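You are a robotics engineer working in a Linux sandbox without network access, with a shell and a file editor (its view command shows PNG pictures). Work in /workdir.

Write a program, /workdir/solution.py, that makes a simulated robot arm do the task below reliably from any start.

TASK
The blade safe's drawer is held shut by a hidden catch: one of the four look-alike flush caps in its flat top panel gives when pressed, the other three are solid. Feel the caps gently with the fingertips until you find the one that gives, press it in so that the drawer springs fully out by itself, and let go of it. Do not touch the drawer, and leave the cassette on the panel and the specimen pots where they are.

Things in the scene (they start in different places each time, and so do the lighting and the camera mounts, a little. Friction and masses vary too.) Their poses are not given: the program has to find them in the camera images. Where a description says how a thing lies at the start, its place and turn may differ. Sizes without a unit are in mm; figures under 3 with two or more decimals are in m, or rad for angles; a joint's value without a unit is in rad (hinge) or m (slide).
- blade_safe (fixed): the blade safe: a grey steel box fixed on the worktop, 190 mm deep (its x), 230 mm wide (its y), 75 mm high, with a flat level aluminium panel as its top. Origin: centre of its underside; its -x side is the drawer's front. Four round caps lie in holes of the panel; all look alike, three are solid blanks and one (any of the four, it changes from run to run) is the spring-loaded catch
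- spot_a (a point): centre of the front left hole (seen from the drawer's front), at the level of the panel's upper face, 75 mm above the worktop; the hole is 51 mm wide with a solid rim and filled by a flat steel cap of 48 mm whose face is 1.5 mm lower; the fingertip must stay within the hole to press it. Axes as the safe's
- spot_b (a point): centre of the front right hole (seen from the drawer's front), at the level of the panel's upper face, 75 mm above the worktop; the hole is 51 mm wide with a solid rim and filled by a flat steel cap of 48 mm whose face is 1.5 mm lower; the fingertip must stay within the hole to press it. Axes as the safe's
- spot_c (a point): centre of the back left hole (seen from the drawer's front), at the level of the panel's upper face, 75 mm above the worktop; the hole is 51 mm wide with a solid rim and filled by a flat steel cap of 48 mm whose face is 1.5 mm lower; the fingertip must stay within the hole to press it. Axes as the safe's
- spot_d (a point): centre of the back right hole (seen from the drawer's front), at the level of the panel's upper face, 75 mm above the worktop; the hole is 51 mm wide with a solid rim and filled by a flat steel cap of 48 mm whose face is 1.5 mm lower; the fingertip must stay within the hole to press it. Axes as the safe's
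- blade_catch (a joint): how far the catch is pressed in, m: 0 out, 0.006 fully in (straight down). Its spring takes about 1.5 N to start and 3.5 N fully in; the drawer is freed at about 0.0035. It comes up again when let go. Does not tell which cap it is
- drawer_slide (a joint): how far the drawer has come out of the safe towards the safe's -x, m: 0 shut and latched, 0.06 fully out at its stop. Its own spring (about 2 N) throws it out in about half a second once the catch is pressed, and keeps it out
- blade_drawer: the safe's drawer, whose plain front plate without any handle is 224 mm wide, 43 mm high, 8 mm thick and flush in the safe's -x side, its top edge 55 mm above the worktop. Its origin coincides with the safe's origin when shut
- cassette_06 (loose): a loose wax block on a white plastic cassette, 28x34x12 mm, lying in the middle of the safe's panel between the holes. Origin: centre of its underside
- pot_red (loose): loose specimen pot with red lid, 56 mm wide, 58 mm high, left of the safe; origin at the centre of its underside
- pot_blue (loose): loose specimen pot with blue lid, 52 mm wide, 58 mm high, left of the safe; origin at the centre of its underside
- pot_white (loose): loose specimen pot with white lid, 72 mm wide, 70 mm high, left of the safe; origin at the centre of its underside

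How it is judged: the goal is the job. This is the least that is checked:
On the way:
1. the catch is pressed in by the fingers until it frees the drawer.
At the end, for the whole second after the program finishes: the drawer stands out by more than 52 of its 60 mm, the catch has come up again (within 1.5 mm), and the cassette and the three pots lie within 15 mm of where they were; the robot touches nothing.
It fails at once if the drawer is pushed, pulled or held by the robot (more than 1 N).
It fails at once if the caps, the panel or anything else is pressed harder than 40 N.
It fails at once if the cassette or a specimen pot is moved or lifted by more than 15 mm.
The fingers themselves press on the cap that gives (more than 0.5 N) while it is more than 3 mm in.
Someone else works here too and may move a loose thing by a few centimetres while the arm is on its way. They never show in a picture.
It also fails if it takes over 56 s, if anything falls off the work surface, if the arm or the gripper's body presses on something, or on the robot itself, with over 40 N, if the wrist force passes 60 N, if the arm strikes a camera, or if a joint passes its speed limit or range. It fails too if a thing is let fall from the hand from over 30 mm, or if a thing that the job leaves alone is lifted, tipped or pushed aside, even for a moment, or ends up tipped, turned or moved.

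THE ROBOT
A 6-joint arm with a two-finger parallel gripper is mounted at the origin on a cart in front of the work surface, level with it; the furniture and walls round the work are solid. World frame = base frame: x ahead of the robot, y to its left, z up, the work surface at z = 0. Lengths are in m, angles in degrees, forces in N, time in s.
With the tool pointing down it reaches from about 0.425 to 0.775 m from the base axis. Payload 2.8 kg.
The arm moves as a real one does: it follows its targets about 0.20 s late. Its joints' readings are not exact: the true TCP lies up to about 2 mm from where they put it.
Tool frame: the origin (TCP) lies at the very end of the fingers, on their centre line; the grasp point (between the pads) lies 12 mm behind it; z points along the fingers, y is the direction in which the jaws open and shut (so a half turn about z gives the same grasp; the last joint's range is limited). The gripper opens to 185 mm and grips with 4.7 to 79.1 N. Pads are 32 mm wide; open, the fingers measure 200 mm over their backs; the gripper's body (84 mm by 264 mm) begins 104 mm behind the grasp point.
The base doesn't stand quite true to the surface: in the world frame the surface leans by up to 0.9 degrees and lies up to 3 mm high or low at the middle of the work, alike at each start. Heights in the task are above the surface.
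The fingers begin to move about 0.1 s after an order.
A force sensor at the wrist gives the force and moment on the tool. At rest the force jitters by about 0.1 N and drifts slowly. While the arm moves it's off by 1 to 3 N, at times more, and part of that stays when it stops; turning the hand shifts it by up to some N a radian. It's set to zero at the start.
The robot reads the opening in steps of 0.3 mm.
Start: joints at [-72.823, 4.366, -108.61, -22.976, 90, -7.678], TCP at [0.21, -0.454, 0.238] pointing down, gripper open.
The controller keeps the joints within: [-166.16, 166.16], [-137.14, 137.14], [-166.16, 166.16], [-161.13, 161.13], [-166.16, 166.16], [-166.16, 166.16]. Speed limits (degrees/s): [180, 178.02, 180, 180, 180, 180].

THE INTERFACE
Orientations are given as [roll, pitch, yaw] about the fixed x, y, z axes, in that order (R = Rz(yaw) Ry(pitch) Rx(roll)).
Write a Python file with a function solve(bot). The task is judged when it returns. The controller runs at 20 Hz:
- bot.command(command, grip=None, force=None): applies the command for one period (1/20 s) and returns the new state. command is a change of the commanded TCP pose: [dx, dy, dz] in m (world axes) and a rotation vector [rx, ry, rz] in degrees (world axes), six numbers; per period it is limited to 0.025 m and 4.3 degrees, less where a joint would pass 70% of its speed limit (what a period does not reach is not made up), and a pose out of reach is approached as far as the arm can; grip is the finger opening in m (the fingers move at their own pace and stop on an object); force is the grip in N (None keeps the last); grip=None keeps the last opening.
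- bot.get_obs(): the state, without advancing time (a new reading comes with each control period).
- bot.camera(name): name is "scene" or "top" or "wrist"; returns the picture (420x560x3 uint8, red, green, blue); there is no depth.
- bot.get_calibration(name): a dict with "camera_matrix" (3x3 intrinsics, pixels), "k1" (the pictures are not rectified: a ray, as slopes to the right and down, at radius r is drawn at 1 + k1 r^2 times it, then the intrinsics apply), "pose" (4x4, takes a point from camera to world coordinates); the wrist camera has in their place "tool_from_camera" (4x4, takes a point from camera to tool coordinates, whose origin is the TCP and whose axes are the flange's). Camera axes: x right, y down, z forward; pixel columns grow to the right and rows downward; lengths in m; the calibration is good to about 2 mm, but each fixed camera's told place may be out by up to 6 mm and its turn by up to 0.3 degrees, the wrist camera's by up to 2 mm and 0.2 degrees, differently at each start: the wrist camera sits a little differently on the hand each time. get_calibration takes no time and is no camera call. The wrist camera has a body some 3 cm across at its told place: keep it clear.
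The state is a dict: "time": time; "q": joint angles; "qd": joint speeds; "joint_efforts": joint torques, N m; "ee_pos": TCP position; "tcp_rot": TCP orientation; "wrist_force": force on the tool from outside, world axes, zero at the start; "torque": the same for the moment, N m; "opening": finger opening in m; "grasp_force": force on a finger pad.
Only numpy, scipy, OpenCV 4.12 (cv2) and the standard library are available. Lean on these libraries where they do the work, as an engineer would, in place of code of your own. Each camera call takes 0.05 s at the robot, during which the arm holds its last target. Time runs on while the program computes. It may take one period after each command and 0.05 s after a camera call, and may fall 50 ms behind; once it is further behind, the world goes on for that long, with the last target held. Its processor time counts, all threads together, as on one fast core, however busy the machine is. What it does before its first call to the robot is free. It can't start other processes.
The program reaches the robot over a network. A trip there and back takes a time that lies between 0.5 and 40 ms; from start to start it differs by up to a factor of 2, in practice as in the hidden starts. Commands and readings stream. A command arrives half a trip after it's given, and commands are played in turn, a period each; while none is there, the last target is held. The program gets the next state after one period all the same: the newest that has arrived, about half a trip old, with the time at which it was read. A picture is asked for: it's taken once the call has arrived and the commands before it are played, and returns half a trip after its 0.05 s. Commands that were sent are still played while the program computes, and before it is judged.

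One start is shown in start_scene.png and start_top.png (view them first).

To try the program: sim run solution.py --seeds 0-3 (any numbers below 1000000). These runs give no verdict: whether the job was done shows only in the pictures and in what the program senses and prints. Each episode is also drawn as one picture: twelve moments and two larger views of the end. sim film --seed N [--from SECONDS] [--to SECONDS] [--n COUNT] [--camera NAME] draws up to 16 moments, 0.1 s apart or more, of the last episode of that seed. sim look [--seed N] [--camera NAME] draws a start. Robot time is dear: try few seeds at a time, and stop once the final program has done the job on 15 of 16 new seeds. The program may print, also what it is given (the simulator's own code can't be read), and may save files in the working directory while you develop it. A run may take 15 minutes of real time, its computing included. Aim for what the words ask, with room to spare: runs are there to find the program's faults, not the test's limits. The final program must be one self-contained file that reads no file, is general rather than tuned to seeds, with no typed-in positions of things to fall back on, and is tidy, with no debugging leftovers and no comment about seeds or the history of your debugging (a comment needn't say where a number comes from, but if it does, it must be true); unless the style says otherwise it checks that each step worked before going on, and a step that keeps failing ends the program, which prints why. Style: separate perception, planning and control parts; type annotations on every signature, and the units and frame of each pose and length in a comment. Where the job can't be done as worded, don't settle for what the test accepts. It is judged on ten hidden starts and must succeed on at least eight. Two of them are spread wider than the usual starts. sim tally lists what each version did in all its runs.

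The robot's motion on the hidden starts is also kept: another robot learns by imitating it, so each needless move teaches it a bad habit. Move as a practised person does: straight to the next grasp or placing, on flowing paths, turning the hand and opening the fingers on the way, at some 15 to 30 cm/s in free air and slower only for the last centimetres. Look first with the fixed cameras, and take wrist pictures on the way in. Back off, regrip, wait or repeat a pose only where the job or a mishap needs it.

View /workdir/start_scene.png

View /workdir/start_top.png

```bash
cd /workdir; ls -la; sim --help; sim run --help; sim look --help; sim film --help; python3 -V; nproc
```

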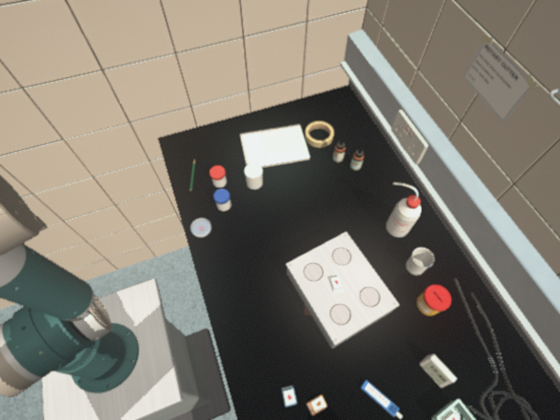

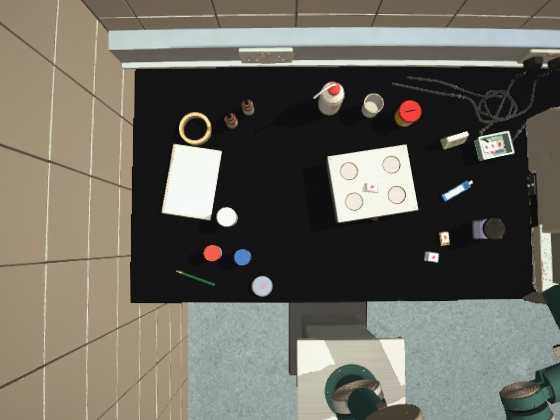

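```text
total 608
drwxr-xr-x  3 agent agent   4096 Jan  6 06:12 .
drwxr-xr-x 23 root  root    4096 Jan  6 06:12 ..
drwxr-xr-x  2 agent agent   4096 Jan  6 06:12 pics
-rw-r--r--  1 agent agent 343526 Jan  1  1970 start_scene.png
-rw-r--r--  1 agent agent 264538 Jan  1  1970 start_top.png
usage: sim [-h] {run,look,film,tally} ...

positional arguments:
  {run,look,film,tally}

options:
  -h, --help            show this help message and exit
usage: sim run [-h] [--seeds SEEDS] [--film] program

positional arguments:
  program

options:
  -h, --help     show this help message and exit
  --seeds SEEDS
  --film
usage: sim look [-h] [--seed SEED] [--camera CAMERA]

options:
  -h, --help       show this help message and exit
  --seed SEED
  --camera CAMERA
usage: sim film [-h] [--seed SEED] [--from START] [--to STOP] [--n N]
                [--camera CAMERA]

options:
  -h, --help       show this help message and exit
  --seed SEED
  --from START
  --to STOP
  --n N
  --camera CAMERA
Python 3.13.15
4
```

```bash
cd /workdir; for s in 1 2 3 4 5 6; do sim look --seed $s --camera top; done; sim look --seed 1 --camera wrist; sim look --seed 1; ls -la pics; sim tally
```

```text
picture: /workdir/pics/look_1.png
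picture: /workdir/pics/look_2.png
picture: /workdir/pics/look_3.png
picture: /workdir/pics/look_4.png
picture: /workdir/pics/look_5.png
picture: /workdir/pics/look_6.png
picture: /workdir/pics/look_7.png
picture: /workdir/pics/look_8.png
total 2176
drwxr-xr-x 2 agent agent   4096 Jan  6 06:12 .
drwxr-xr-x 3 agent agent   4096 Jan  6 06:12 ..
-rw-r--r-- 1 agent agent 269425 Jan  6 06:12 look_1.png
-rw-r--r-- 1 agent agent 269840 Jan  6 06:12 look_2.png
-rw-r--r-- 1 agent agent 267647 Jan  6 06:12 look_3.png
-rw-r--r-- 1 agent agent 265824 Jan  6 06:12 look_4.png
-rw-r--r-- 1 agent agent 265816 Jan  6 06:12 look_5.png
-rw-r--r-- 1 agent agent 253199 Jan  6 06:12 look_6.png
-rw-r--r-- 1 agent agent 262638 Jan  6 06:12 look_7.png
-rw-r--r-- 1 agent agent 354171 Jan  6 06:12 look_8.png
no runs yet
```

```bash
cd /workdir; python3 -c "
import cv2,numpy as np
im=[cv2.imread(f'pics/look_{i}.png') for i in range(1,9)]
print([i.shape for i in im])
cv2.imwrite('m.png',np.vstack([np.hstack(im[:3]),np.hstack(im[3:6]),np.hstack([im[6],im[7],im[7]*0])]))"
```

View /workdir/m.png

```text
[(420, 560, 3), (420, 560, 3), (420, 560, 3), (420, 560, 3), (420, 560, 3), (420, 560, 3), (420, 560, 3), (420, 560, 3)]
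```

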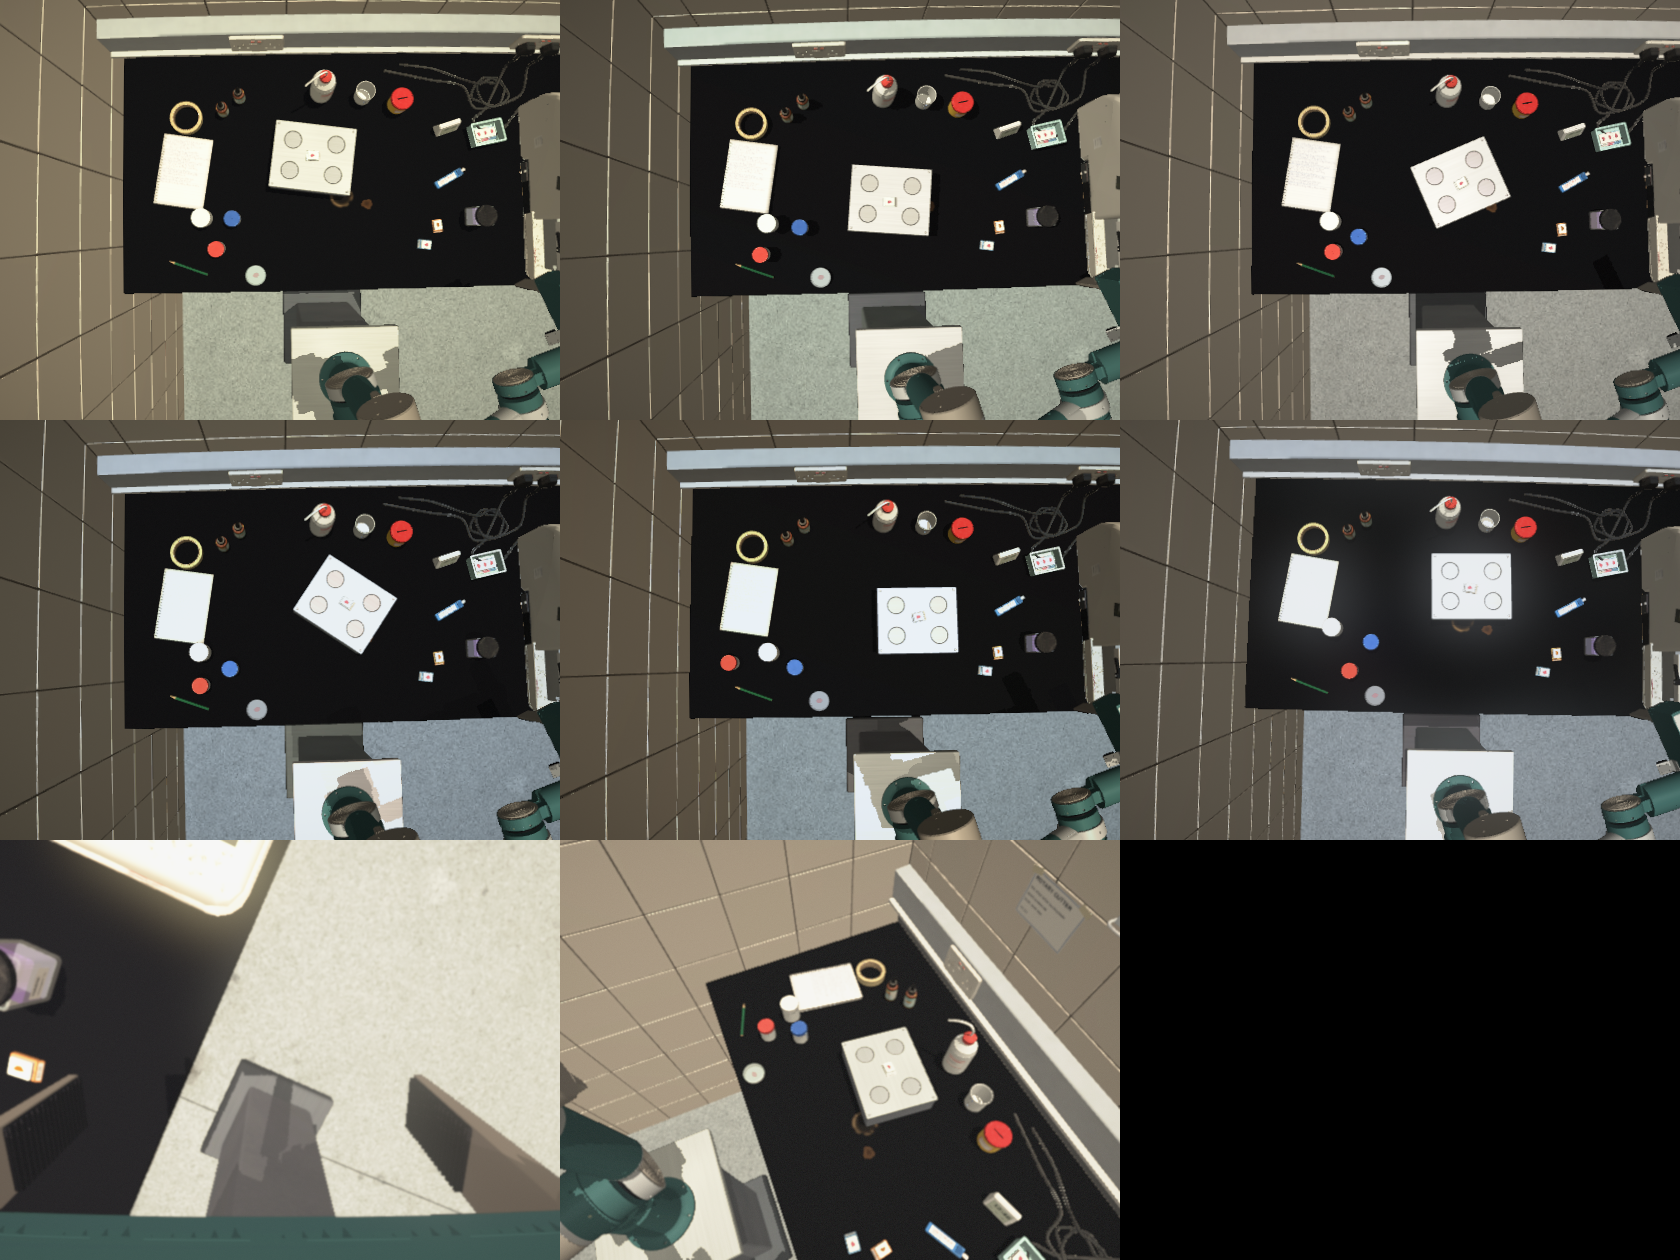

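```bash
cd /workdir; mkdir -p d; cat > probe0.py <<'E'
import numpy as np, pickle, time
def solve(bot):
    D={n:(bot.camera(n),bot.get_calibration(n)) for n in ('top','scene','wrist')}
    np.set_printoptions(precision=4,suppress=True)
    for n in D: print(n,D[n][1])
    print(bot.get_obs())
    pickle.dump(D,open(f'/workdir/d/s_{int(time.time()*1000)}.pkl','wb'))
E
sim run probe0.py --seeds 1; ls d pics
```

```text
seed 1: ran (1.56 s)
  peaks (forces smoothed over 0.04 s; joint_speed as a share of its limit): {'wrist_N': 0.15, 'joint_speed': 0.0}
  printed:
    top {'camera_matrix': array([[464.7324,   0.    , 284.0817],
           [  0.    , 464.7324, 202.6654],
           [  0.    ,   0.    ,   1.    ]]), 'k1': -0.07035819105858712, 'pose': array([[-0.0193, -0.9983,  0.0543,  0.4423],
           [-0.9998,  0.0192, -0.002 ,  0.1815],
           [ 0.001 , -0.0543, -0.9985,  1.3774],
           [ 0.    ,  0.    ,  0.    ,  1.    ]])}
    scene {'camera_matrix': array([[364.3449,   0.    , 280.8072],
           [  0.    , 364.3449, 211.4422],
           [  0.    ,   0.    ,   1.    ]]), 'k1': 0.03035333485395219, 'pose': array([[ 0.9152, -0.3541,  0.1925,  0.3627],
           [-0.403 , -0.7961,  0.4514, -0.2654],
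           [-0.0066, -0.4907, -0.8713,  0.9502],
           [ 0.    ,  0.    ,  0.    ,  1.    ]])}
    wrist {'camera_matrix': array([[394.4528,   0.    , 268.3123],
           [  0.    , 394.4528, 211.1709],
           [  0.    ,   0.    ,   1.    ]]), 'k1': -0.05992787697877644, 'tool_from_camera': array([[ 0.0014, -0.9673, -0.2536,  0.084 ],
           [ 1.    ,  0.0012,  0.0009,  0.0117],
           [-0.0006, -0.2536,  0.9673, -0.2106],
           [ 0.    ,  0.    ,  0.    ,  1.    ]])}
    {'time': 0.2417, 'q': array([ -72.821 ,    4.3994, -108.6573,  -22.9477,   90.0007,   -7.6767]), 'qd': array([ 0.0294,  0.1029,  0.0874, -0.137 ,  0.0229, -0.0209]), 'joint_efforts': array([  0.0274, -20.4089,  25.1358,  -5.4388,  -0.0141,   0.0124]), 'ee_pos': array([ 0.2101, -0.4532,  0.2377]), 'tcp_rot': array([-179.9847,    0.1079,  -65.1442]), 'wrist_force': array([0.0066, 0.066 , 0.0624]), 'torque': array([-0.0004,  0.0034, -0.0075]), 'grasp_force': 0.0, 'opening': 0.184704}
1 run
d:
s_1799215997876.pkl

pics:
look_1.png
look_2.png
look_3.png
look_4.png
look_5.png
look_6.png
look_7.png
look_8.png
```

```bash
cd /workdir; cat > t0.py <<'E'
import numpy as np,cv2,pickle,glob
D=pickle.load(open(glob.glob('d/s_*.pkl')[0],'rb'))
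out=[]
for n in('top','scene'):
    im,c=D[n]
    r=0.001
    X,Y=np.meshgrid(np.arange(1.0,0.25,-r),np.arange(0.45,-0.55,-r),indexing='ij')
    P=np.stack([X,Y,X*0+.075],-1); T=c['pose']; p=(P-T[:3,3])@T[:3,:3]; s=p[...,:2]/p[...,2:]
    s=s*(1+c['k1']*(s**2).sum(-1,keepdims=True)); K=c['camera_matrix']
    out.append(cv2.remap(im,(s[...,0]*K[0,0]+K[0,2]).astype('f'),(s[...,1]*K[1,1]+K[1,2]).astype('f'),cv2.INTER_CUBIC))
cv2.imwrite('m.png',np.hstack(out)[...,::-1])
E
python3 t0.py
```

View /workdir/m.png

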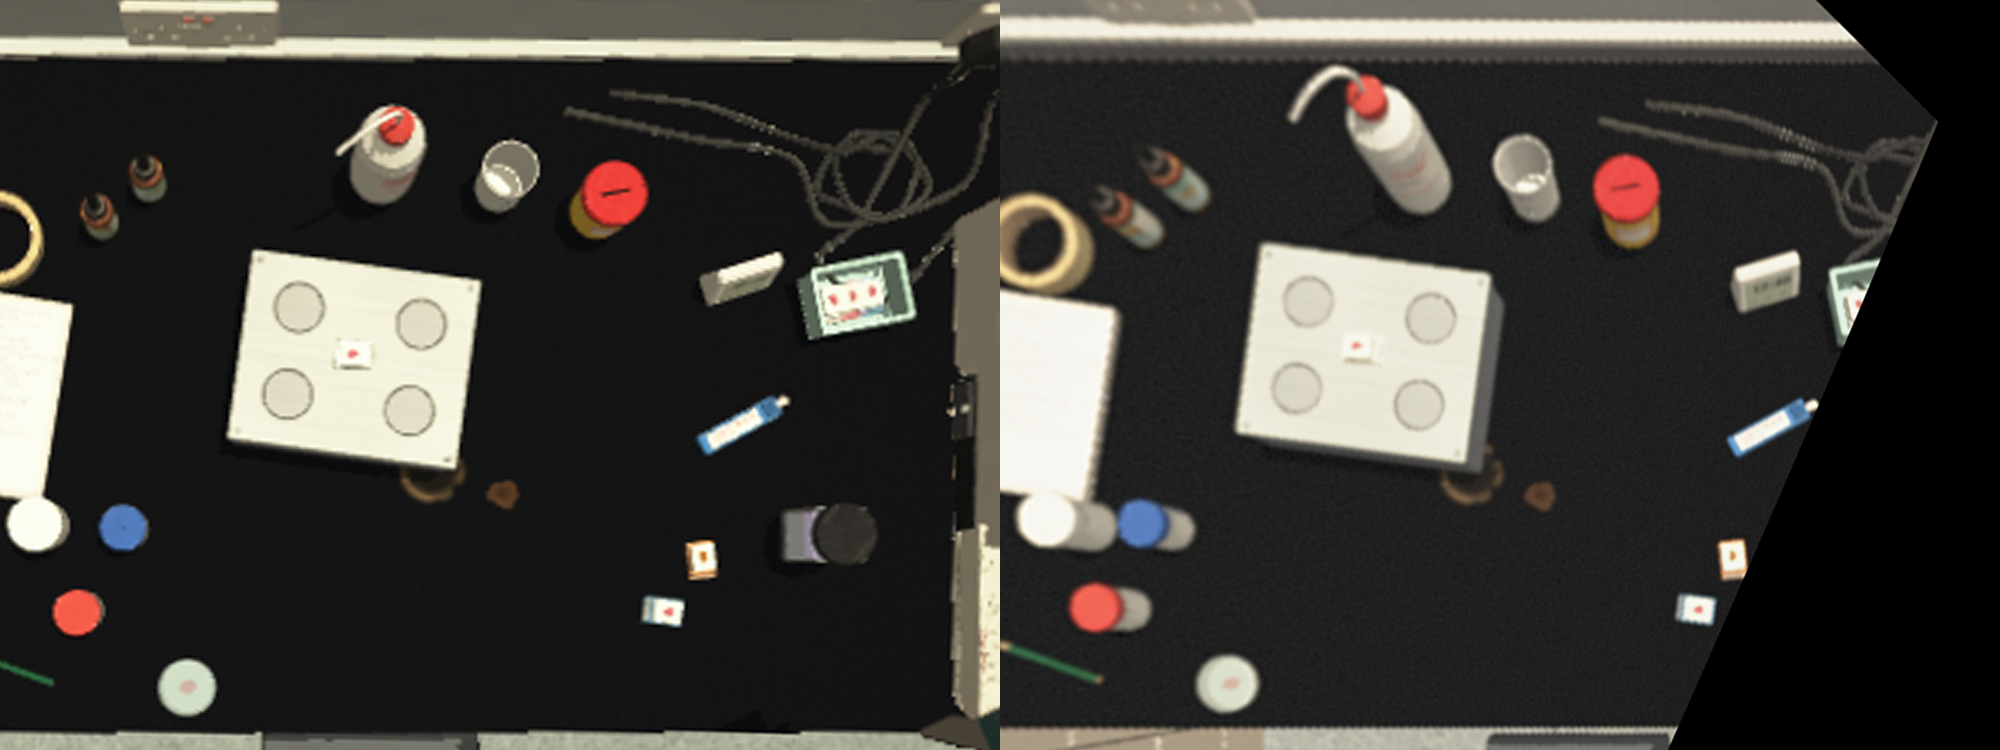

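```bash
cd /workdir; cat > probe1.py <<'E'
import numpy as np, pickle, time
from scipy.spatial.transform import Rotation as Ro
def solve(bot):
    L=[];I=[]
    o=bot.get_obs(); p=np.array([0.21,-0.454,0.238]); R=Ro.from_euler('xyz',[180,0,-65.145],degrees=True)
    def step(q,Q=None):
        nonlocal p,R
        Q=Q or R
        o=bot.command(np.r_[q-p,(Q*R.inv()).as_rotvec(degrees=True)],grip=0.0,force=20); p=q.copy();R=Q
        L.append((p.copy(),o)); return o
    def move(q,T,yaw=None):
        p0=p.copy(); y0=R.as_euler('xyz',degrees=True)[2]; n=int(T*20)
        for i in range(1,n+1):
            u=i/n;s=u**3*(10-15*u+6*u*u)
            step(p0+(np.array(q)-p0)*s, None if yaw is None else Ro.from_euler('xyz',[180,0,y0+(yaw-y0)*s],degrees=True))
    def pic(names=('wrist',)):
        for n in names:
            a=bot.get_obs(); im=bot.camera(n); I.append((n,im,bot.get_calibration(n),a,bot.get_obs()))
    def hold(n):
        for _ in range(n): step(p)
    H=[(0.593,0.036),(0.68,0.024),(0.696,0.147),(0.609,0.158)]
    pic(('top','scene'))
    move([*H[0],0.18],3.0,0); hold(8); pic()
    move([*H[0],0.10],1); hold(8); pic(('wrist','scene','top'))
    for k,h in enumerate(H):
        move([*h,0.10],0.8); hold(5); pic()
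        move([*h,0.085],0.5); hold(6)
        f0=L[-1][1]['wrist_force'][2]
        while p[2]>0.055:
            o=step(p-[0,0,0.0003])
            if o['wrist_force'][2]-f0>6: break
        hold(10); pic(('wrist','scene'))
        move([*h,0.10],0.6)
    move([*H[3],0.18],0.8);hold(8);pic(('wrist','scene','top'))
    pickle.dump((L,I),open('/workdir/d/p1.pkl','wb'))
E
sim run probe1.py --seeds 1; cat > t1.py <<'E'
import numpy as np,cv2,pickle
L,I=pickle.load(open('d/p1.pkl','rb'))
np.set_printoptions(precision=2,suppress=True,linewidth=200)
for p,o in L[::1]:
    if p[2]<0.1 or int(o['time']*20)%4==0: print(f"{o['time']:.3f}",p*1e3,o['ee_pos']*1e3,o['wrist_force'],round(o['opening'],4))
ims=[i[1] for i in I[2:]]; print([(i[0],i[3]['time'],i[4]['time']) for i in I])
while len(ims)%4: ims.append(ims[0]*0)
cv2.imwrite('m.png',np.vstack([np.hstack(ims[i:i+4]) for i in range(0,len(ims),4)])[...,::-1])
E
python3 t1.py > o.txt; head -230 o.txt; tail -1 o.txt; python3 -c "import matplotlib"
```

View /workdir/m.png

```text
seed 1: ran (33.28 s)
  peaks (forces smoothed over 0.04 s; joint_speed as a share of its limit): {'wrist_N': 29.49, 'joint_speed': 0.27}
seed 1 drawn, picture: /workdir/pics/film_2_1.png
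1 run
0.208 [ 210.02 -453.98  238.  ] [ 210.03 -453.22  237.73] [-0.07  0.03 -0.03] 0.1847
0.408 [ 211.95 -451.51  237.7 ] [ 210.04 -453.22  237.71] [-0.01  0.01  0.05] 0.17
0.608 [ 220.19 -440.96  236.46] [ 211.71 -452.47  238.52] [-0.19 -0.24 -0.3 ] 0.1332
0.808 [ 237.39 -418.95  233.85] [ 220.09 -442.07  237.86] [-0.26 -0.42  0.2 ] 0.0955
1.008 [ 264.29 -384.55  229.78] [ 236.85 -420.31  234.82] [-0.54 -0.65  0.45] 0.058
1.208 [ 300.07 -338.77  224.36] [ 262.93 -387.45  231.02] [ 0.19  0.13 -0.84] 0.0203
1.408 [ 342.76 -284.16  217.9 ] [ 297.78 -343.52  225.92] [ 1.05  0.65 -0.1 ] 0.0006
1.608 [ 389.54 -224.3   210.81] [ 339.59 -290.61  219.7 ] [ 0.03  2.65 -1.18] 0.0003
1.808 [ 437.17 -163.37  203.6 ] [ 385.66 -232.16  215.22] [0.95 2.28 1.79] 0.0003
2.008 [ 482.29 -105.64  196.77] [ 429.69 -170.18  204.59] [ 1.42  1.91 -0.58] 0.0003
2.208 [521.83 -55.05 190.78] [ 474.41 -112.82  198.18] [ 2.41  4.04 -0.6 ] 0.0003
2.408 [553.35 -14.72 186.  ] [513.92 -61.55 192.17] [1.82 2.67 0.4 ] 0.0003
2.608 [575.41  13.5  182.66] [547.69 -20.14 188.58] [1.77 3.9  1.4 ] 0.0003
2.808 [587.93  29.52 180.77] [570.74   9.98 185.02] [1.57 3.77 0.66] 0.0003
3.008 [592.56  35.43 180.07] [585.14  27.36 182.54] [ 1.27  4.12 -0.03] 0.0003
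3.208 [593.  36. 180.] [591.39  34.29 180.97] [ 1.93  3.77 -0.55] 0.0003
3.408 [593.  36. 180.] [592.85  35.78 180.74] [1.46 3.65 0.15] 0.0003
3.842 [593.    36.   175.37] [593.14  36.24 180.43] [1.37 3.8  0.06] 0.0003
4.042 [593.   36.  154.6] [595.37  36.19 177.92] [1.67 4.09 1.37] 0.0003
4.242 [593.   36.  125.4] [594.32  36.26 157.53] [1.39 3.63 0.09] 0.0003
4.442 [593.    36.   104.63] [593.94  36.31 129.92] [1.37 3.48 0.27] 0.0003
4.642 [593.  36. 100.] [593.16  36.33 108.29] [ 1.92  3.58 -0.43] 0.0003
4.842 [593.  36. 100.] [593.29  36.32 101.78] [ 1.56  3.77 -0.04] 0.0003
5.042 [593.  36. 100.] [593.51  36.29 101.24] [1.33 3.76 0.29] 0.0003
5.408 [593.  36. 100.] [593.24  36.32 100.62] [1.37 3.69 0.17] 0.0003
5.608 [593.  36. 100.] [593.22  36.34 100.57] [1.38 3.78 0.27] 0.0003
5.808 [593.  36. 100.] [593.18  36.32 100.49] [1.27 3.75 0.23] 0.0003
6.008 [593.  36. 100.] [593.18  36.31 100.49] [1.37 3.8  0.19] 0.0003
6.208 [593.  36. 100.] [593.15  36.34 100.45] [1.41 3.75 0.33] 0.0003
6.492 [593.    36.    99.87] [593.2   36.32 100.52] [1.25 3.75 0.18] 0.0003
6.542 [593.    36.    99.13] [593.18  36.34 100.49] [1.22 3.77 0.24] 0.0003
6.592 [593.    36.    97.55] [593.18  36.33 100.5 ] [1.39 3.76 0.22] 0.0003
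6.642 [593.    36.    95.24] [593.3   36.31 100.5 ] [1.2  3.72 0.38] 0.0003
6.692 [593.   36.   92.5] [593.53  36.31 100.28] [1.26 3.68 0.85] 0.0003
6.742 [593.    36.    89.76] [593.55  36.31  99.44] [1.34 3.47 0.75] 0.0003
6.792 [593.    36.    87.45] [593.54  36.31  98.01] [1.31 3.75 0.16] 0.0003
6.842 [593.    36.    85.87] [593.45  36.3   96.  ] [ 1.28  4.03 -0.21] 0.0003
6.892 [593.    36.    85.13] [593.27  36.33  93.59] [1.44 3.4  0.02] 0.0003
6.942 [593.  36.  85.] [593.06  36.34  91.13] [1.28 4.02 0.11] 0.0003
6.992 [593.  36.  85.] [592.82  36.33  88.91] [ 1.41  3.71 -0.33] 0.0003
7.042 [593.  36.  85.] [592.66  36.35  87.22] [ 1.53  3.83 -0.49] 0.0003
7.092 [593.  36.  85.] [592.66  36.37  86.23] [ 1.29  3.71 -0.31] 0.0003
7.142 [593.  36.  85.] [592.79  36.34  85.8 ] [ 1.3   3.75 -0.05] 0.0003
7.192 [593.  36.  85.] [592.96  36.35  85.68] [1.1  3.74 0.01] 0.0003
7.242 [593.  36.  85.] [593.14  36.32  85.74] [ 1.34  3.61 -0.08] 0.0003
7.292 [593.   36.   84.7] [593.26  36.32  85.8 ] [1.34 3.51 0.13] 0.0003
7.342 [593.   36.   84.4] [593.3   36.33  85.81] [1.24 3.8  0.13] 0.0003
7.392 [593.   36.   84.1] [593.3   36.34  85.74] [1.21 3.55 0.17] 0.0003
7.442 [593.   36.   83.8] [593.33  36.34  85.62] [1.13 3.65 0.29] 0.0003
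7.492 [593.   36.   83.5] [593.29  36.34  85.39] [1.25 3.66 0.19] 0.0003
7.542 [593.   36.   83.2] [593.27  36.32  85.12] [1.11 3.66 0.15] 0.0003
7.592 [593.   36.   82.9] [593.23  36.31  84.79] [1.21 3.65 0.06] 0.0003
7.642 [593.   36.   82.6] [593.22  36.33  84.46] [1.27 3.6  0.12] 0.0003
7.692 [593.   36.   82.3] [593.21  36.32  84.17] [1.31 3.55 0.03] 0.0003
7.742 [593.  36.  82.] [593.2   36.34  83.84] [1.42 3.6  0.43] 0.0003
7.792 [593.   36.   81.7] [593.2   36.31  83.54] [1.32 3.53 0.31] 0.0003
7.842 [593.   36.   81.4] [593.19  36.31  83.22] [1.26 3.92 0.26] 0.0003
7.892 [593.   36.   81.1] [593.18  36.34  82.93] [1.46 3.66 0.09] 0.0003
7.942 [593.   36.   80.8] [593.17  36.34  82.62] [1.53 3.58 0.28] 0.0003
7.992 [593.   36.   80.5] [593.19  36.35  82.32] [1.51 3.72 0.44] 0.0003
8.042 [593.   36.   80.2] [593.16  36.33  81.99] [1.32 3.57 0.15] 0.0003
8.092 [593.   36.   79.9] [593.18  36.34  81.73] [1.36 3.7  0.3 ] 0.0003
8.142 [593.   36.   79.6] [593.21  36.3   81.46] [1.45 3.77 0.31] 0.0003
8.192 [593.   36.   79.3] [593.2   36.33  81.13] [1.37 3.96 0.09] 0.0003
8.242 [593.  36.  79.] [593.19  36.32  80.83] [1.28 3.81 0.1 ] 0.0003
8.292 [593.   36.   78.7] [593.17  36.32  80.51] [1.2  3.82 0.33] 0.0003
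8.342 [593.   36.   78.4] [593.18  36.35  80.23] [1.54 3.54 0.13] 0.0003
8.392 [593.   36.   78.1] [593.18  36.32  79.93] [1.39 3.61 0.23] 0.0003
8.442 [593.   36.   77.8] [593.19  36.33  79.63] [1.25 3.8  0.05] 0.0003
8.492 [593.   36.   77.5] [593.19  36.33  79.32] [1.49 3.83 0.03] 0.0003
8.542 [593.   36.   77.2] [593.17  36.34  79.02] [1.25 3.85 0.03] 0.0003
8.592 [593.   36.   76.9] [593.19  36.33  78.72] [1.31 3.81 0.09] 0.0003
8.642 [593.   36.   76.6] [593.19  36.33  78.44] [1.21 3.75 0.19] 0.0003
8.692 [593.   36.   76.3] [593.17  36.33  78.1 ] [1.29 3.67 0.04] 0.0003
8.742 [593.  36.  76.] [593.18  36.34  77.82] [1.39 3.65 0.07] 0.0003
8.792 [593.   36.   75.7] [593.18  36.3   77.52] [1.42 3.89 0.09] 0.0003
8.842 [593.   36.   75.4] [593.19  36.34  77.22] [1.39 3.62 0.27] 0.0003
8.892 [593.   36.   75.1] [593.18  36.34  76.92] [1.33 3.54 0.11] 0.0003
8.942 [593.   36.   74.8] [593.19  36.32  76.64] [1.15 3.68 0.1 ] 0.0003
8.992 [593.   36.   74.5] [593.18  36.32  76.33] [1.33 3.81 0.01] 0.0003
9.042 [593.   36.   74.2] [593.18  36.32  76.02] [ 1.36  3.67 -0.03] 0.0003
9.092 [593.   36.   73.9] [593.17  36.34  75.7 ] [1.34 3.66 0.01] 0.0003
9.142 [593.   36.   73.6] [593.18  36.33  75.41] [1.45 3.77 0.22] 0.0003
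9.192 [593.   36.   73.3] [593.18  36.32  75.11] [1.46 3.66 0.28] 0.0003
9.242 [593.  36.  73.] [593.17  36.34  74.83] [1.42 3.83 0.18] 0.0003
9.292 [593.   36.   72.7] [593.19  36.33  74.53] [1.31 4.09 0.12] 0.0003
9.342 [593.   36.   72.4] [593.18  36.31  74.23] [1.23 3.7  0.13] 0.0003
9.392 [593.   36.   72.1] [593.17  36.33  73.91] [1.29 3.8  0.01] 0.0003
9.442 [593.   36.   71.8] [593.19  36.33  73.64] [1.23 3.76 0.17] 0.0003
9.492 [593.   36.   71.5] [593.19  36.32  73.34] [ 1.38  3.85 -0.03] 0.0003
9.542 [593.   36.   71.2] [593.18  36.32  73.01] [1.44 3.87 0.09] 0.0003
9.592 [593.   36.   70.9] [593.18  36.31  72.74] [1.41 3.85 0.24] 0.0003
9.642 [593.   36.   70.6] [593.18  36.29  72.42] [1.41 3.68 0.14] 0.0003
9.692 [593.   36.   70.3] [593.18  36.32  72.12] [1.63 3.84 0.25] 0.0003
9.742 [593.  36.  70.] [593.18  36.3   71.83] [1.51 3.74 0.5 ] 0.0003
9.792 [593.   36.   69.7] [593.18  36.31  71.5 ] [1.33 3.61 0.38] 0.0003
9.842 [593.   36.   69.4] [593.15  36.31  71.19] [1.34 3.7  0.33] 0.0003
9.892 [593.   36.   69.1] [593.21  36.34  70.96] [1.42 3.64 0.16] 0.0003
9.942 [593.   36.   68.8] [593.2   36.36  70.64] [1.22 3.77 0.02] 0.0003
9.992 [593.   36.   68.5] [593.18  36.31  70.34] [ 1.17  3.68 -0.08] 0.0003
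10.042 [593.   36.   68.2] [593.18  36.34  70.06] [-3.19  3.59  6.4 ] 0.0003
10.092 [593.   36.   68.2] [593.25  36.32  70.09] [-9.23  3.69 13.06] 0.0003
10.142 [593.   36.   68.2] [593.23  36.33  70.06] [-10.13   3.57  13.89] 0.0003
10.192 [593.   36.   68.2] [593.22  36.33  70.04] [-12.74   3.81  17.26] 0.0003
10.242 [593.   36.   68.2] [593.24  36.33  70.02] [-15.68   3.7   20.8 ] 0.0003
10.292 [593.   36.   68.2] [593.24  36.31  70.03] [-15.88   3.66  20.95] 0.0003
10.342 [593.   36.   68.2] [593.24  36.32  70.02] [-16.1    3.74  21.04] 0.0003
10.392 [593.   36.   68.2] [593.27  36.31  70.05] [-16.37   3.69  21.1 ] 0.0003
10.442 [593.   36.   68.2] [593.25  36.31  70.04] [-16.32   3.67  21.39] 0.0003
10.492 [593.   36.   68.2] [593.23  36.31  70.03] [-16.54   3.68  21.21] 0.0003
10.542 [593.   36.   68.2] [593.24  36.33  70.02] [-16.52   3.64  21.33] 0.0003
10.767 [593.    36.    68.36] [593.25  36.32  70.05] [-16.43   3.58  21.31] 0.0003
10.817 [593.    36.    69.33] [593.24  36.33  70.03] [-16.5    3.72  21.32] 0.0003
10.867 [593.    36.    71.49] [593.22  36.33  70.01] [-16.61   3.69  21.24] 0.0003
10.917 [593.    36.    74.87] [593.24  36.31  70.03] [-16.51   3.67  21.26] 0.0003
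10.967 [593.    36.    79.22] [593.23  36.33  70.02] [-16.52   3.7   21.36] 0.0003
11.017 [593.   36.   84.1] [593.18  36.32  70.08] [-1.14  3.62  8.14] 0.0003
11.067 [593.    36.    88.98] [592.17  36.39  70.11] [2.68 3.74 1.44] 0.0003
11.117 [593.    36.    93.33] [590.15  36.49  70.58] [ 1.09  3.67 -1.31] 0.0003
11.167 [593.    36.    96.71] [589.3   36.51  73.3 ] [ 0.94  3.63 -1.43] 0.0003
11.217 [593.    36.    98.87] [589.94  36.5   78.16] [ 1.25  4.15 -0.38] 0.0003
11.267 [593.    36.    99.84] [591.25  36.42  83.95] [1.76 3.74 0.18] 0.0003
11.417 [594.4   35.81 100.  ] [593.59  36.31  96.79] [1.7  3.83 0.43] 0.0003
11.617 [616.94  32.7  100.  ] [595.62  36.21 101.03] [-0.19  3.62 -0.07] 0.0003
11.817 [656.06  27.3  100.  ] [616.49  35.13 103.08] [0.9  4.15 0.22] 0.0003
12.017 [678.6   24.19 100.  ] [651.54  31.67 103.05] [ 3.11  3.17 -0.17] 0.0003
12.217 [680.  24. 100.] [674.95  28.46 102.83] [2.44 3.84 0.54] 0.0003
12.508 [680.    24.    99.87] [679.7   25.46 101.29] [1.24 3.83 0.47] 0.0003
12.558 [680.    24.    99.13] [679.85  25.13 101.16] [1.52 3.74 0.22] 0.0003
12.608 [680.    24.    97.55] [679.96  24.89 101.02] [1.35 3.93 0.3 ] 0.0003
12.658 [680.    24.    95.24] [679.99  24.67 100.77] [1.26 3.79 0.58] 0.0003
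12.708 [680.   24.   92.5] [679.85  24.55 100.18] [1.28 3.59 0.83] 0.0003
12.758 [680.    24.    89.76] [679.63  24.46  99.17] [1.04 3.71 0.91] 0.0003
12.808 [680.    24.    87.45] [679.97  24.4   98.05] [1.14 3.89 0.01] 0.0003
12.858 [680.    24.    85.87] [681.13  24.3   97.13] [1.31 3.78 0.2 ] 0.0003
12.908 [680.    24.    85.13] [682.08  24.17  95.76] [2.1  3.71 0.76] 0.0003
12.958 [680.  24.  85.] [682.05  24.17  93.44] [1.86 3.95 0.8 ] 0.0003
13.008 [680.  24.  85.] [681.4   24.21  90.72] [1.33 3.19 0.28] 0.0003
13.058 [680.  24.  85.] [680.75  24.23  88.45] [ 1.12  3.87 -0.37] 0.0003
13.108 [680.  24.  85.] [680.33  24.26  86.95] [ 1.27  4.11 -0.17] 0.0003
13.158 [680.  24.  85.] [680.23  24.26  86.24] [ 1.14  3.69 -0.12] 0.0003
13.208 [680.  24.  85.] [680.31  24.28  86.04] [1.34 3.69 0.28] 0.0003
13.258 [680.  24.  85.] [680.4   24.28  86.01] [1.45 3.84 0.1 ] 0.0003
13.308 [680.   24.   84.7] [680.44  24.25  86.02] [1.5  3.76 0.23] 0.0003
13.358 [680.   24.   84.4] [680.43  24.29  85.99] [1.45 3.71 0.22] 0.0003
13.408 [680.   24.   84.1] [680.43  24.28  85.96] [1.36 3.64 0.08] 0.0003
13.458 [680.   24.   83.8] [680.45  24.24  85.88] [1.51 3.72 0.38] 0.0003
13.508 [680.   24.   83.5] [680.4   24.26  85.58] [1.36 3.84 0.42] 0.0003
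13.558 [680.   24.   83.2] [680.32  24.29  85.2 ] [1.45 3.73 0.29] 0.0003
13.608 [680.   24.   82.9] [680.25  24.28  84.79] [1.53 3.6  0.06] 0.0003
13.658 [680.   24.   82.6] [680.23  24.28  84.46] [1.55 3.72 0.1 ] 0.0003
13.708 [680.   24.   82.3] [680.17  24.28  84.08] [ 1.39  3.73 -0.02] 0.0003
13.758 [680.  24.  82.] [680.2   24.29  83.81] [1.44 3.78 0.15] 0.0003
13.808 [680.   24.   81.7] [680.18  24.3   83.5 ] [ 1.58  3.65 -0.1 ] 0.0003
13.858 [680.   24.   81.4] [680.2   24.29  83.22] [ 1.51  3.92 -0.2 ] 0.0003
13.908 [680.   24.   81.1] [680.17  24.29  82.89] [ 1.5   3.7  -0.03] 0.0003
13.958 [680.   24.   80.8] [680.18  24.27  82.63] [1.27 3.91 0.03] 0.0003
14.008 [680.   24.   80.5] [680.2   24.3   82.33] [1.5  3.68 0.01] 0.0003
14.058 [680.   24.   80.2] [680.19  24.28  82.04] [ 1.5   3.76 -0.  ] 0.0003
14.108 [680.   24.   79.9] [680.2   24.28  81.75] [1.42 3.67 0.22] 0.0003
14.158 [680.   24.   79.6] [680.19  24.29  81.42] [1.49 3.87 0.3 ] 0.0003
14.208 [680.   24.   79.3] [680.18  24.27  81.13] [1.44 3.75 0.28] 0.0003
14.258 [680.  24.  79.] [680.17  24.29  80.81] [1.38 3.54 0.28] 0.0003
14.308 [680.   24.   78.7] [680.18  24.28  80.53] [1.46 3.77 0.17] 0.0003
14.358 [680.   24.   78.4] [680.17  24.26  80.22] [1.2  3.71 0.2 ] 0.0003
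14.408 [680.   24.   78.1] [680.17  24.27  79.9 ] [1.25 3.84 0.05] 0.0003
14.458 [680.   24.   77.8] [680.18  24.29  79.6 ] [ 1.26  3.93 -0.15] 0.0003
14.508 [680.   24.   77.5] [680.18  24.29  79.31] [ 1.36  3.95 -0.09] 0.0003
14.558 [680.   24.   77.2] [680.18  24.28  79.03] [1.34 3.93 0.01] 0.0003
14.608 [680.   24.   76.9] [680.17  24.29  78.71] [1.39 3.85 0.13] 0.0003
14.658 [680.   24.   76.6] [680.18  24.29  78.41] [1.44 3.79 0.05] 0.0003
14.708 [680.   24.   76.3] [680.18  24.3   78.14] [1.43 3.81 0.12] 0.0003
14.758 [680.  24.  76.] [680.2   24.27  77.85] [1.53 3.91 0.05] 0.0003
14.808 [680.   24.   75.7] [680.17  24.29  77.52] [ 1.48  3.65 -0.04] 0.0003
14.858 [680.   24.   75.4] [680.18  24.27  77.23] [1.48 3.76 0.24] 0.0003
14.908 [680.   24.   75.1] [680.17  24.28  76.93] [1.34 3.76 0.21] 0.0003
14.958 [680.   24.   74.8] [680.18  24.29  76.61] [1.36 3.69 0.  ] 0.0003
15.008 [680.   24.   74.5] [680.17  24.28  76.32] [1.4  3.48 0.2 ] 0.0003
15.058 [680.   24.   74.2] [680.17  24.26  76.  ] [1.54 3.79 0.05] 0.0003
15.108 [680.   24.   73.9] [680.2   24.3   75.74] [1.39 3.44 0.09] 0.0003
15.158 [680.   24.   73.6] [680.18  24.3   75.42] [1.36 3.64 0.18] 0.0003
15.208 [680.   24.   73.3] [680.2   24.28  75.15] [ 1.29  3.51 -0.03] 0.0003
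15.258 [680.  24.  73.] [680.18  24.31  74.82] [ 1.47  3.78 -0.11] 0.0003
15.308 [680.   24.   72.7] [680.18  24.28  74.53] [ 1.4   3.8  -0.12] 0.0003
15.358 [680.   24.   72.4] [680.19  24.29  74.26] [1.51 3.6  0.05] 0.0003
15.408 [680.   24.   72.1] [680.19  24.29  73.92] [1.54 3.63 0.13] 0.0003
15.458 [680.   24.   71.8] [680.18  24.28  73.63] [1.44 3.6  0.17] 0.0003
15.508 [680.   24.   71.5] [680.18  24.29  73.33] [1.51 3.82 0.14] 0.0003
15.558 [680.   24.   71.2] [680.19  24.29  73.04] [1.41 3.56 0.07] 0.0003
15.608 [680.   24.   70.9] [680.18  24.28  72.73] [ 1.42  3.67 -0.02] 0.0003
15.658 [680.   24.   70.6] [680.19  24.29  72.43] [ 1.38  3.76 -0.03] 0.0003
15.708 [680.   24.   70.3] [680.16  24.26  72.12] [ 1.16  3.72 -0.07] 0.0003
15.758 [680.  24.  70.] [680.18  24.27  71.83] [ 1.35  3.87 -0.1 ] 0.0003
15.808 [680.   24.   69.7] [680.18  24.3   71.52] [ 1.45  3.86 -0.02] 0.0003
15.858 [680.   24.   69.4] [680.18  24.29  71.21] [1.13 3.77 0.01] 0.0003
15.908 [680.   24.   69.1] [680.17  24.27  70.94] [ 1.29  3.89 -0.03] 0.0003
15.958 [680.   24.   68.8] [680.2   24.28  70.64] [1.19 3.68 0.2 ] 0.0003
16.008 [680.   24.   68.5] [680.18  24.26  70.33] [1.29 3.5  0.14] 0.0003
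16.058 [680.   24.   68.2] [680.19  24.27  70.03] [ 1.32  3.45 -0.1 ] 0.0003
16.108 [680.   24.   67.9] [680.18  24.27  69.73] [1.18 3.31 0.09] 0.0003
16.158 [680.   24.   67.6] [680.19  24.29  69.47] [-0.76  3.85  2.5 ] 0.0003
16.208 [680.   24.   67.3] [680.21  24.27  69.26] [-1.03  3.73  2.52] 0.0003
16.258 [680.  24.  67.] [680.22  24.29  69.04] [-0.98  3.9   2.78] 0.0003
16.308 [680.   24.   66.7] [680.22  24.29  68.72] [-1.04  4.05  2.78] 0.0003
16.358 [680.   24.   66.4] [680.21  24.29  68.4 ] [-1.14  3.93  2.83] 0.0003
16.408 [680.   24.   66.1] [680.23  24.27  68.11] [-1.19  3.88  3.03] 0.0003
16.458 [680.   24.   65.8] [680.21  24.32  67.74] [-1.3   3.93  3.  ] 0.0003
16.508 [680.   24.   65.5] [680.2   24.29  67.42] [-1.45  3.85  3.08] 0.0003
16.558 [680.   24.   65.2] [680.21  24.29  67.12] [-1.41  4.04  3.02] 0.0003
16.608 [680.   24.   64.9] [680.19  24.28  66.79] [-1.5   4.07  3.42] 0.0003
16.658 [680.   24.   64.6] [680.19  24.3   66.49] [-1.65  4.17  3.53] 0.0003
16.708 [680.   24.   64.3] [680.2   24.31  66.18] [-0.46  4.21  2.16] 0.0003
16.758 [680.  24.  64.] [680.2   24.3   65.82] [-0.55  4.08  2.39] 0.0003
16.808 [680.   24.   63.7] [680.19  24.31  65.48] [-0.58  4.24  2.47] 0.0003
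16.858 [680.   24.   63.4] [680.22  24.3   65.21] [-0.53  4.23  2.44] 0.0003
16.908 [680.   24.   63.1] [680.18  24.3   64.89] [-0.62  4.11  2.54] 0.0003
16.958 [680.   24.   62.8] [680.2   24.33  64.63] [-0.69  4.14  2.89] 0.0003
17.008 [680.   24.   62.5] [680.2   24.29  64.35] [-0.91  4.16  2.92] 0.0003
17.058 [680.   24.   62.2] [680.19  24.28  64.03] [-1.04  4.15  3.09] 0.0003
17.108 [680.   24.   61.9] [680.19  24.3   63.74] [-1.11  4.27  3.18] 0.0003
17.158 [680.   24.   61.6] [680.23  24.31  63.57] [-5.19  4.61  8.34] 0.0003
17.208 [680.   24.   61.6] [680.25  24.33  63.51] [-8.43  4.84 11.41] 0.0003
17.258 [680.   24.   61.6] [680.28  24.31  63.47] [-10.43   4.65  13.36] 0.0003
17.308 [680.   24.   61.6] [680.29  24.31  63.45] [-12.24   4.9   15.5 ] 0.0003
17.358 [680.   24.   61.6] [680.3   24.27  63.43] [-13.28   4.84  16.73] 0.0003
17.408 [680.   24.   61.6] [680.3   24.32  63.41] [-14.06   4.92  17.07] 0.0003
17.458 [680.   24.   61.6] [680.3   24.34  63.43] [-14.3    4.87  17.69] 0.0003
17.508 [680.   24.   61.6] [680.3   24.34  63.42] [-14.58   4.96  17.64] 0.0003
17.558 [680.   24.   61.6] [680.31  24.32  63.41] [-14.82   4.88  17.93] 0.0003
17.608 [680.   24.   61.6] [680.32  24.33  63.42] [-14.94   5.    18.05] 0.0003
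[('top', 0.0, 0.0667), ('scene', 0.0667, 0.1583), ('wrist', 3.5583, 3.6417), ('wrist', 5.0417, 5.1333), ('scene', 5.1333, 5.2167), ('top', 5.2167, 5.3083), ('wrist', 6.3583, 6.4417), ('wrist', 10.5417, 10.6333), ('scene', 10.6333, 10.7167), ('wrist', 12.3667, 12.4583), ('wrist', 17.6583, 17.7417), ('scene', 17.7417, 17.8333), ('wrist', 19.4833, 19.5667), ('wrist', 23.7667, 23.8583), ('scene', 23.8583, 23.9417), ('wrist', 25.5917, 25.6833), ('wrist', 29.7333, 29.8167), ('scene', 29.8167, 29.9083), ('wrist', 31.7083, 31.7917), ('scene', 31.7917, 31.8833), ('top', 31.8833, 31.9667)]
Traceback (most recent call last):
  File "<string>", line 1, in <module>
    import matplotlib
ModuleNotFoundError: No module named 'matplotlib'
```

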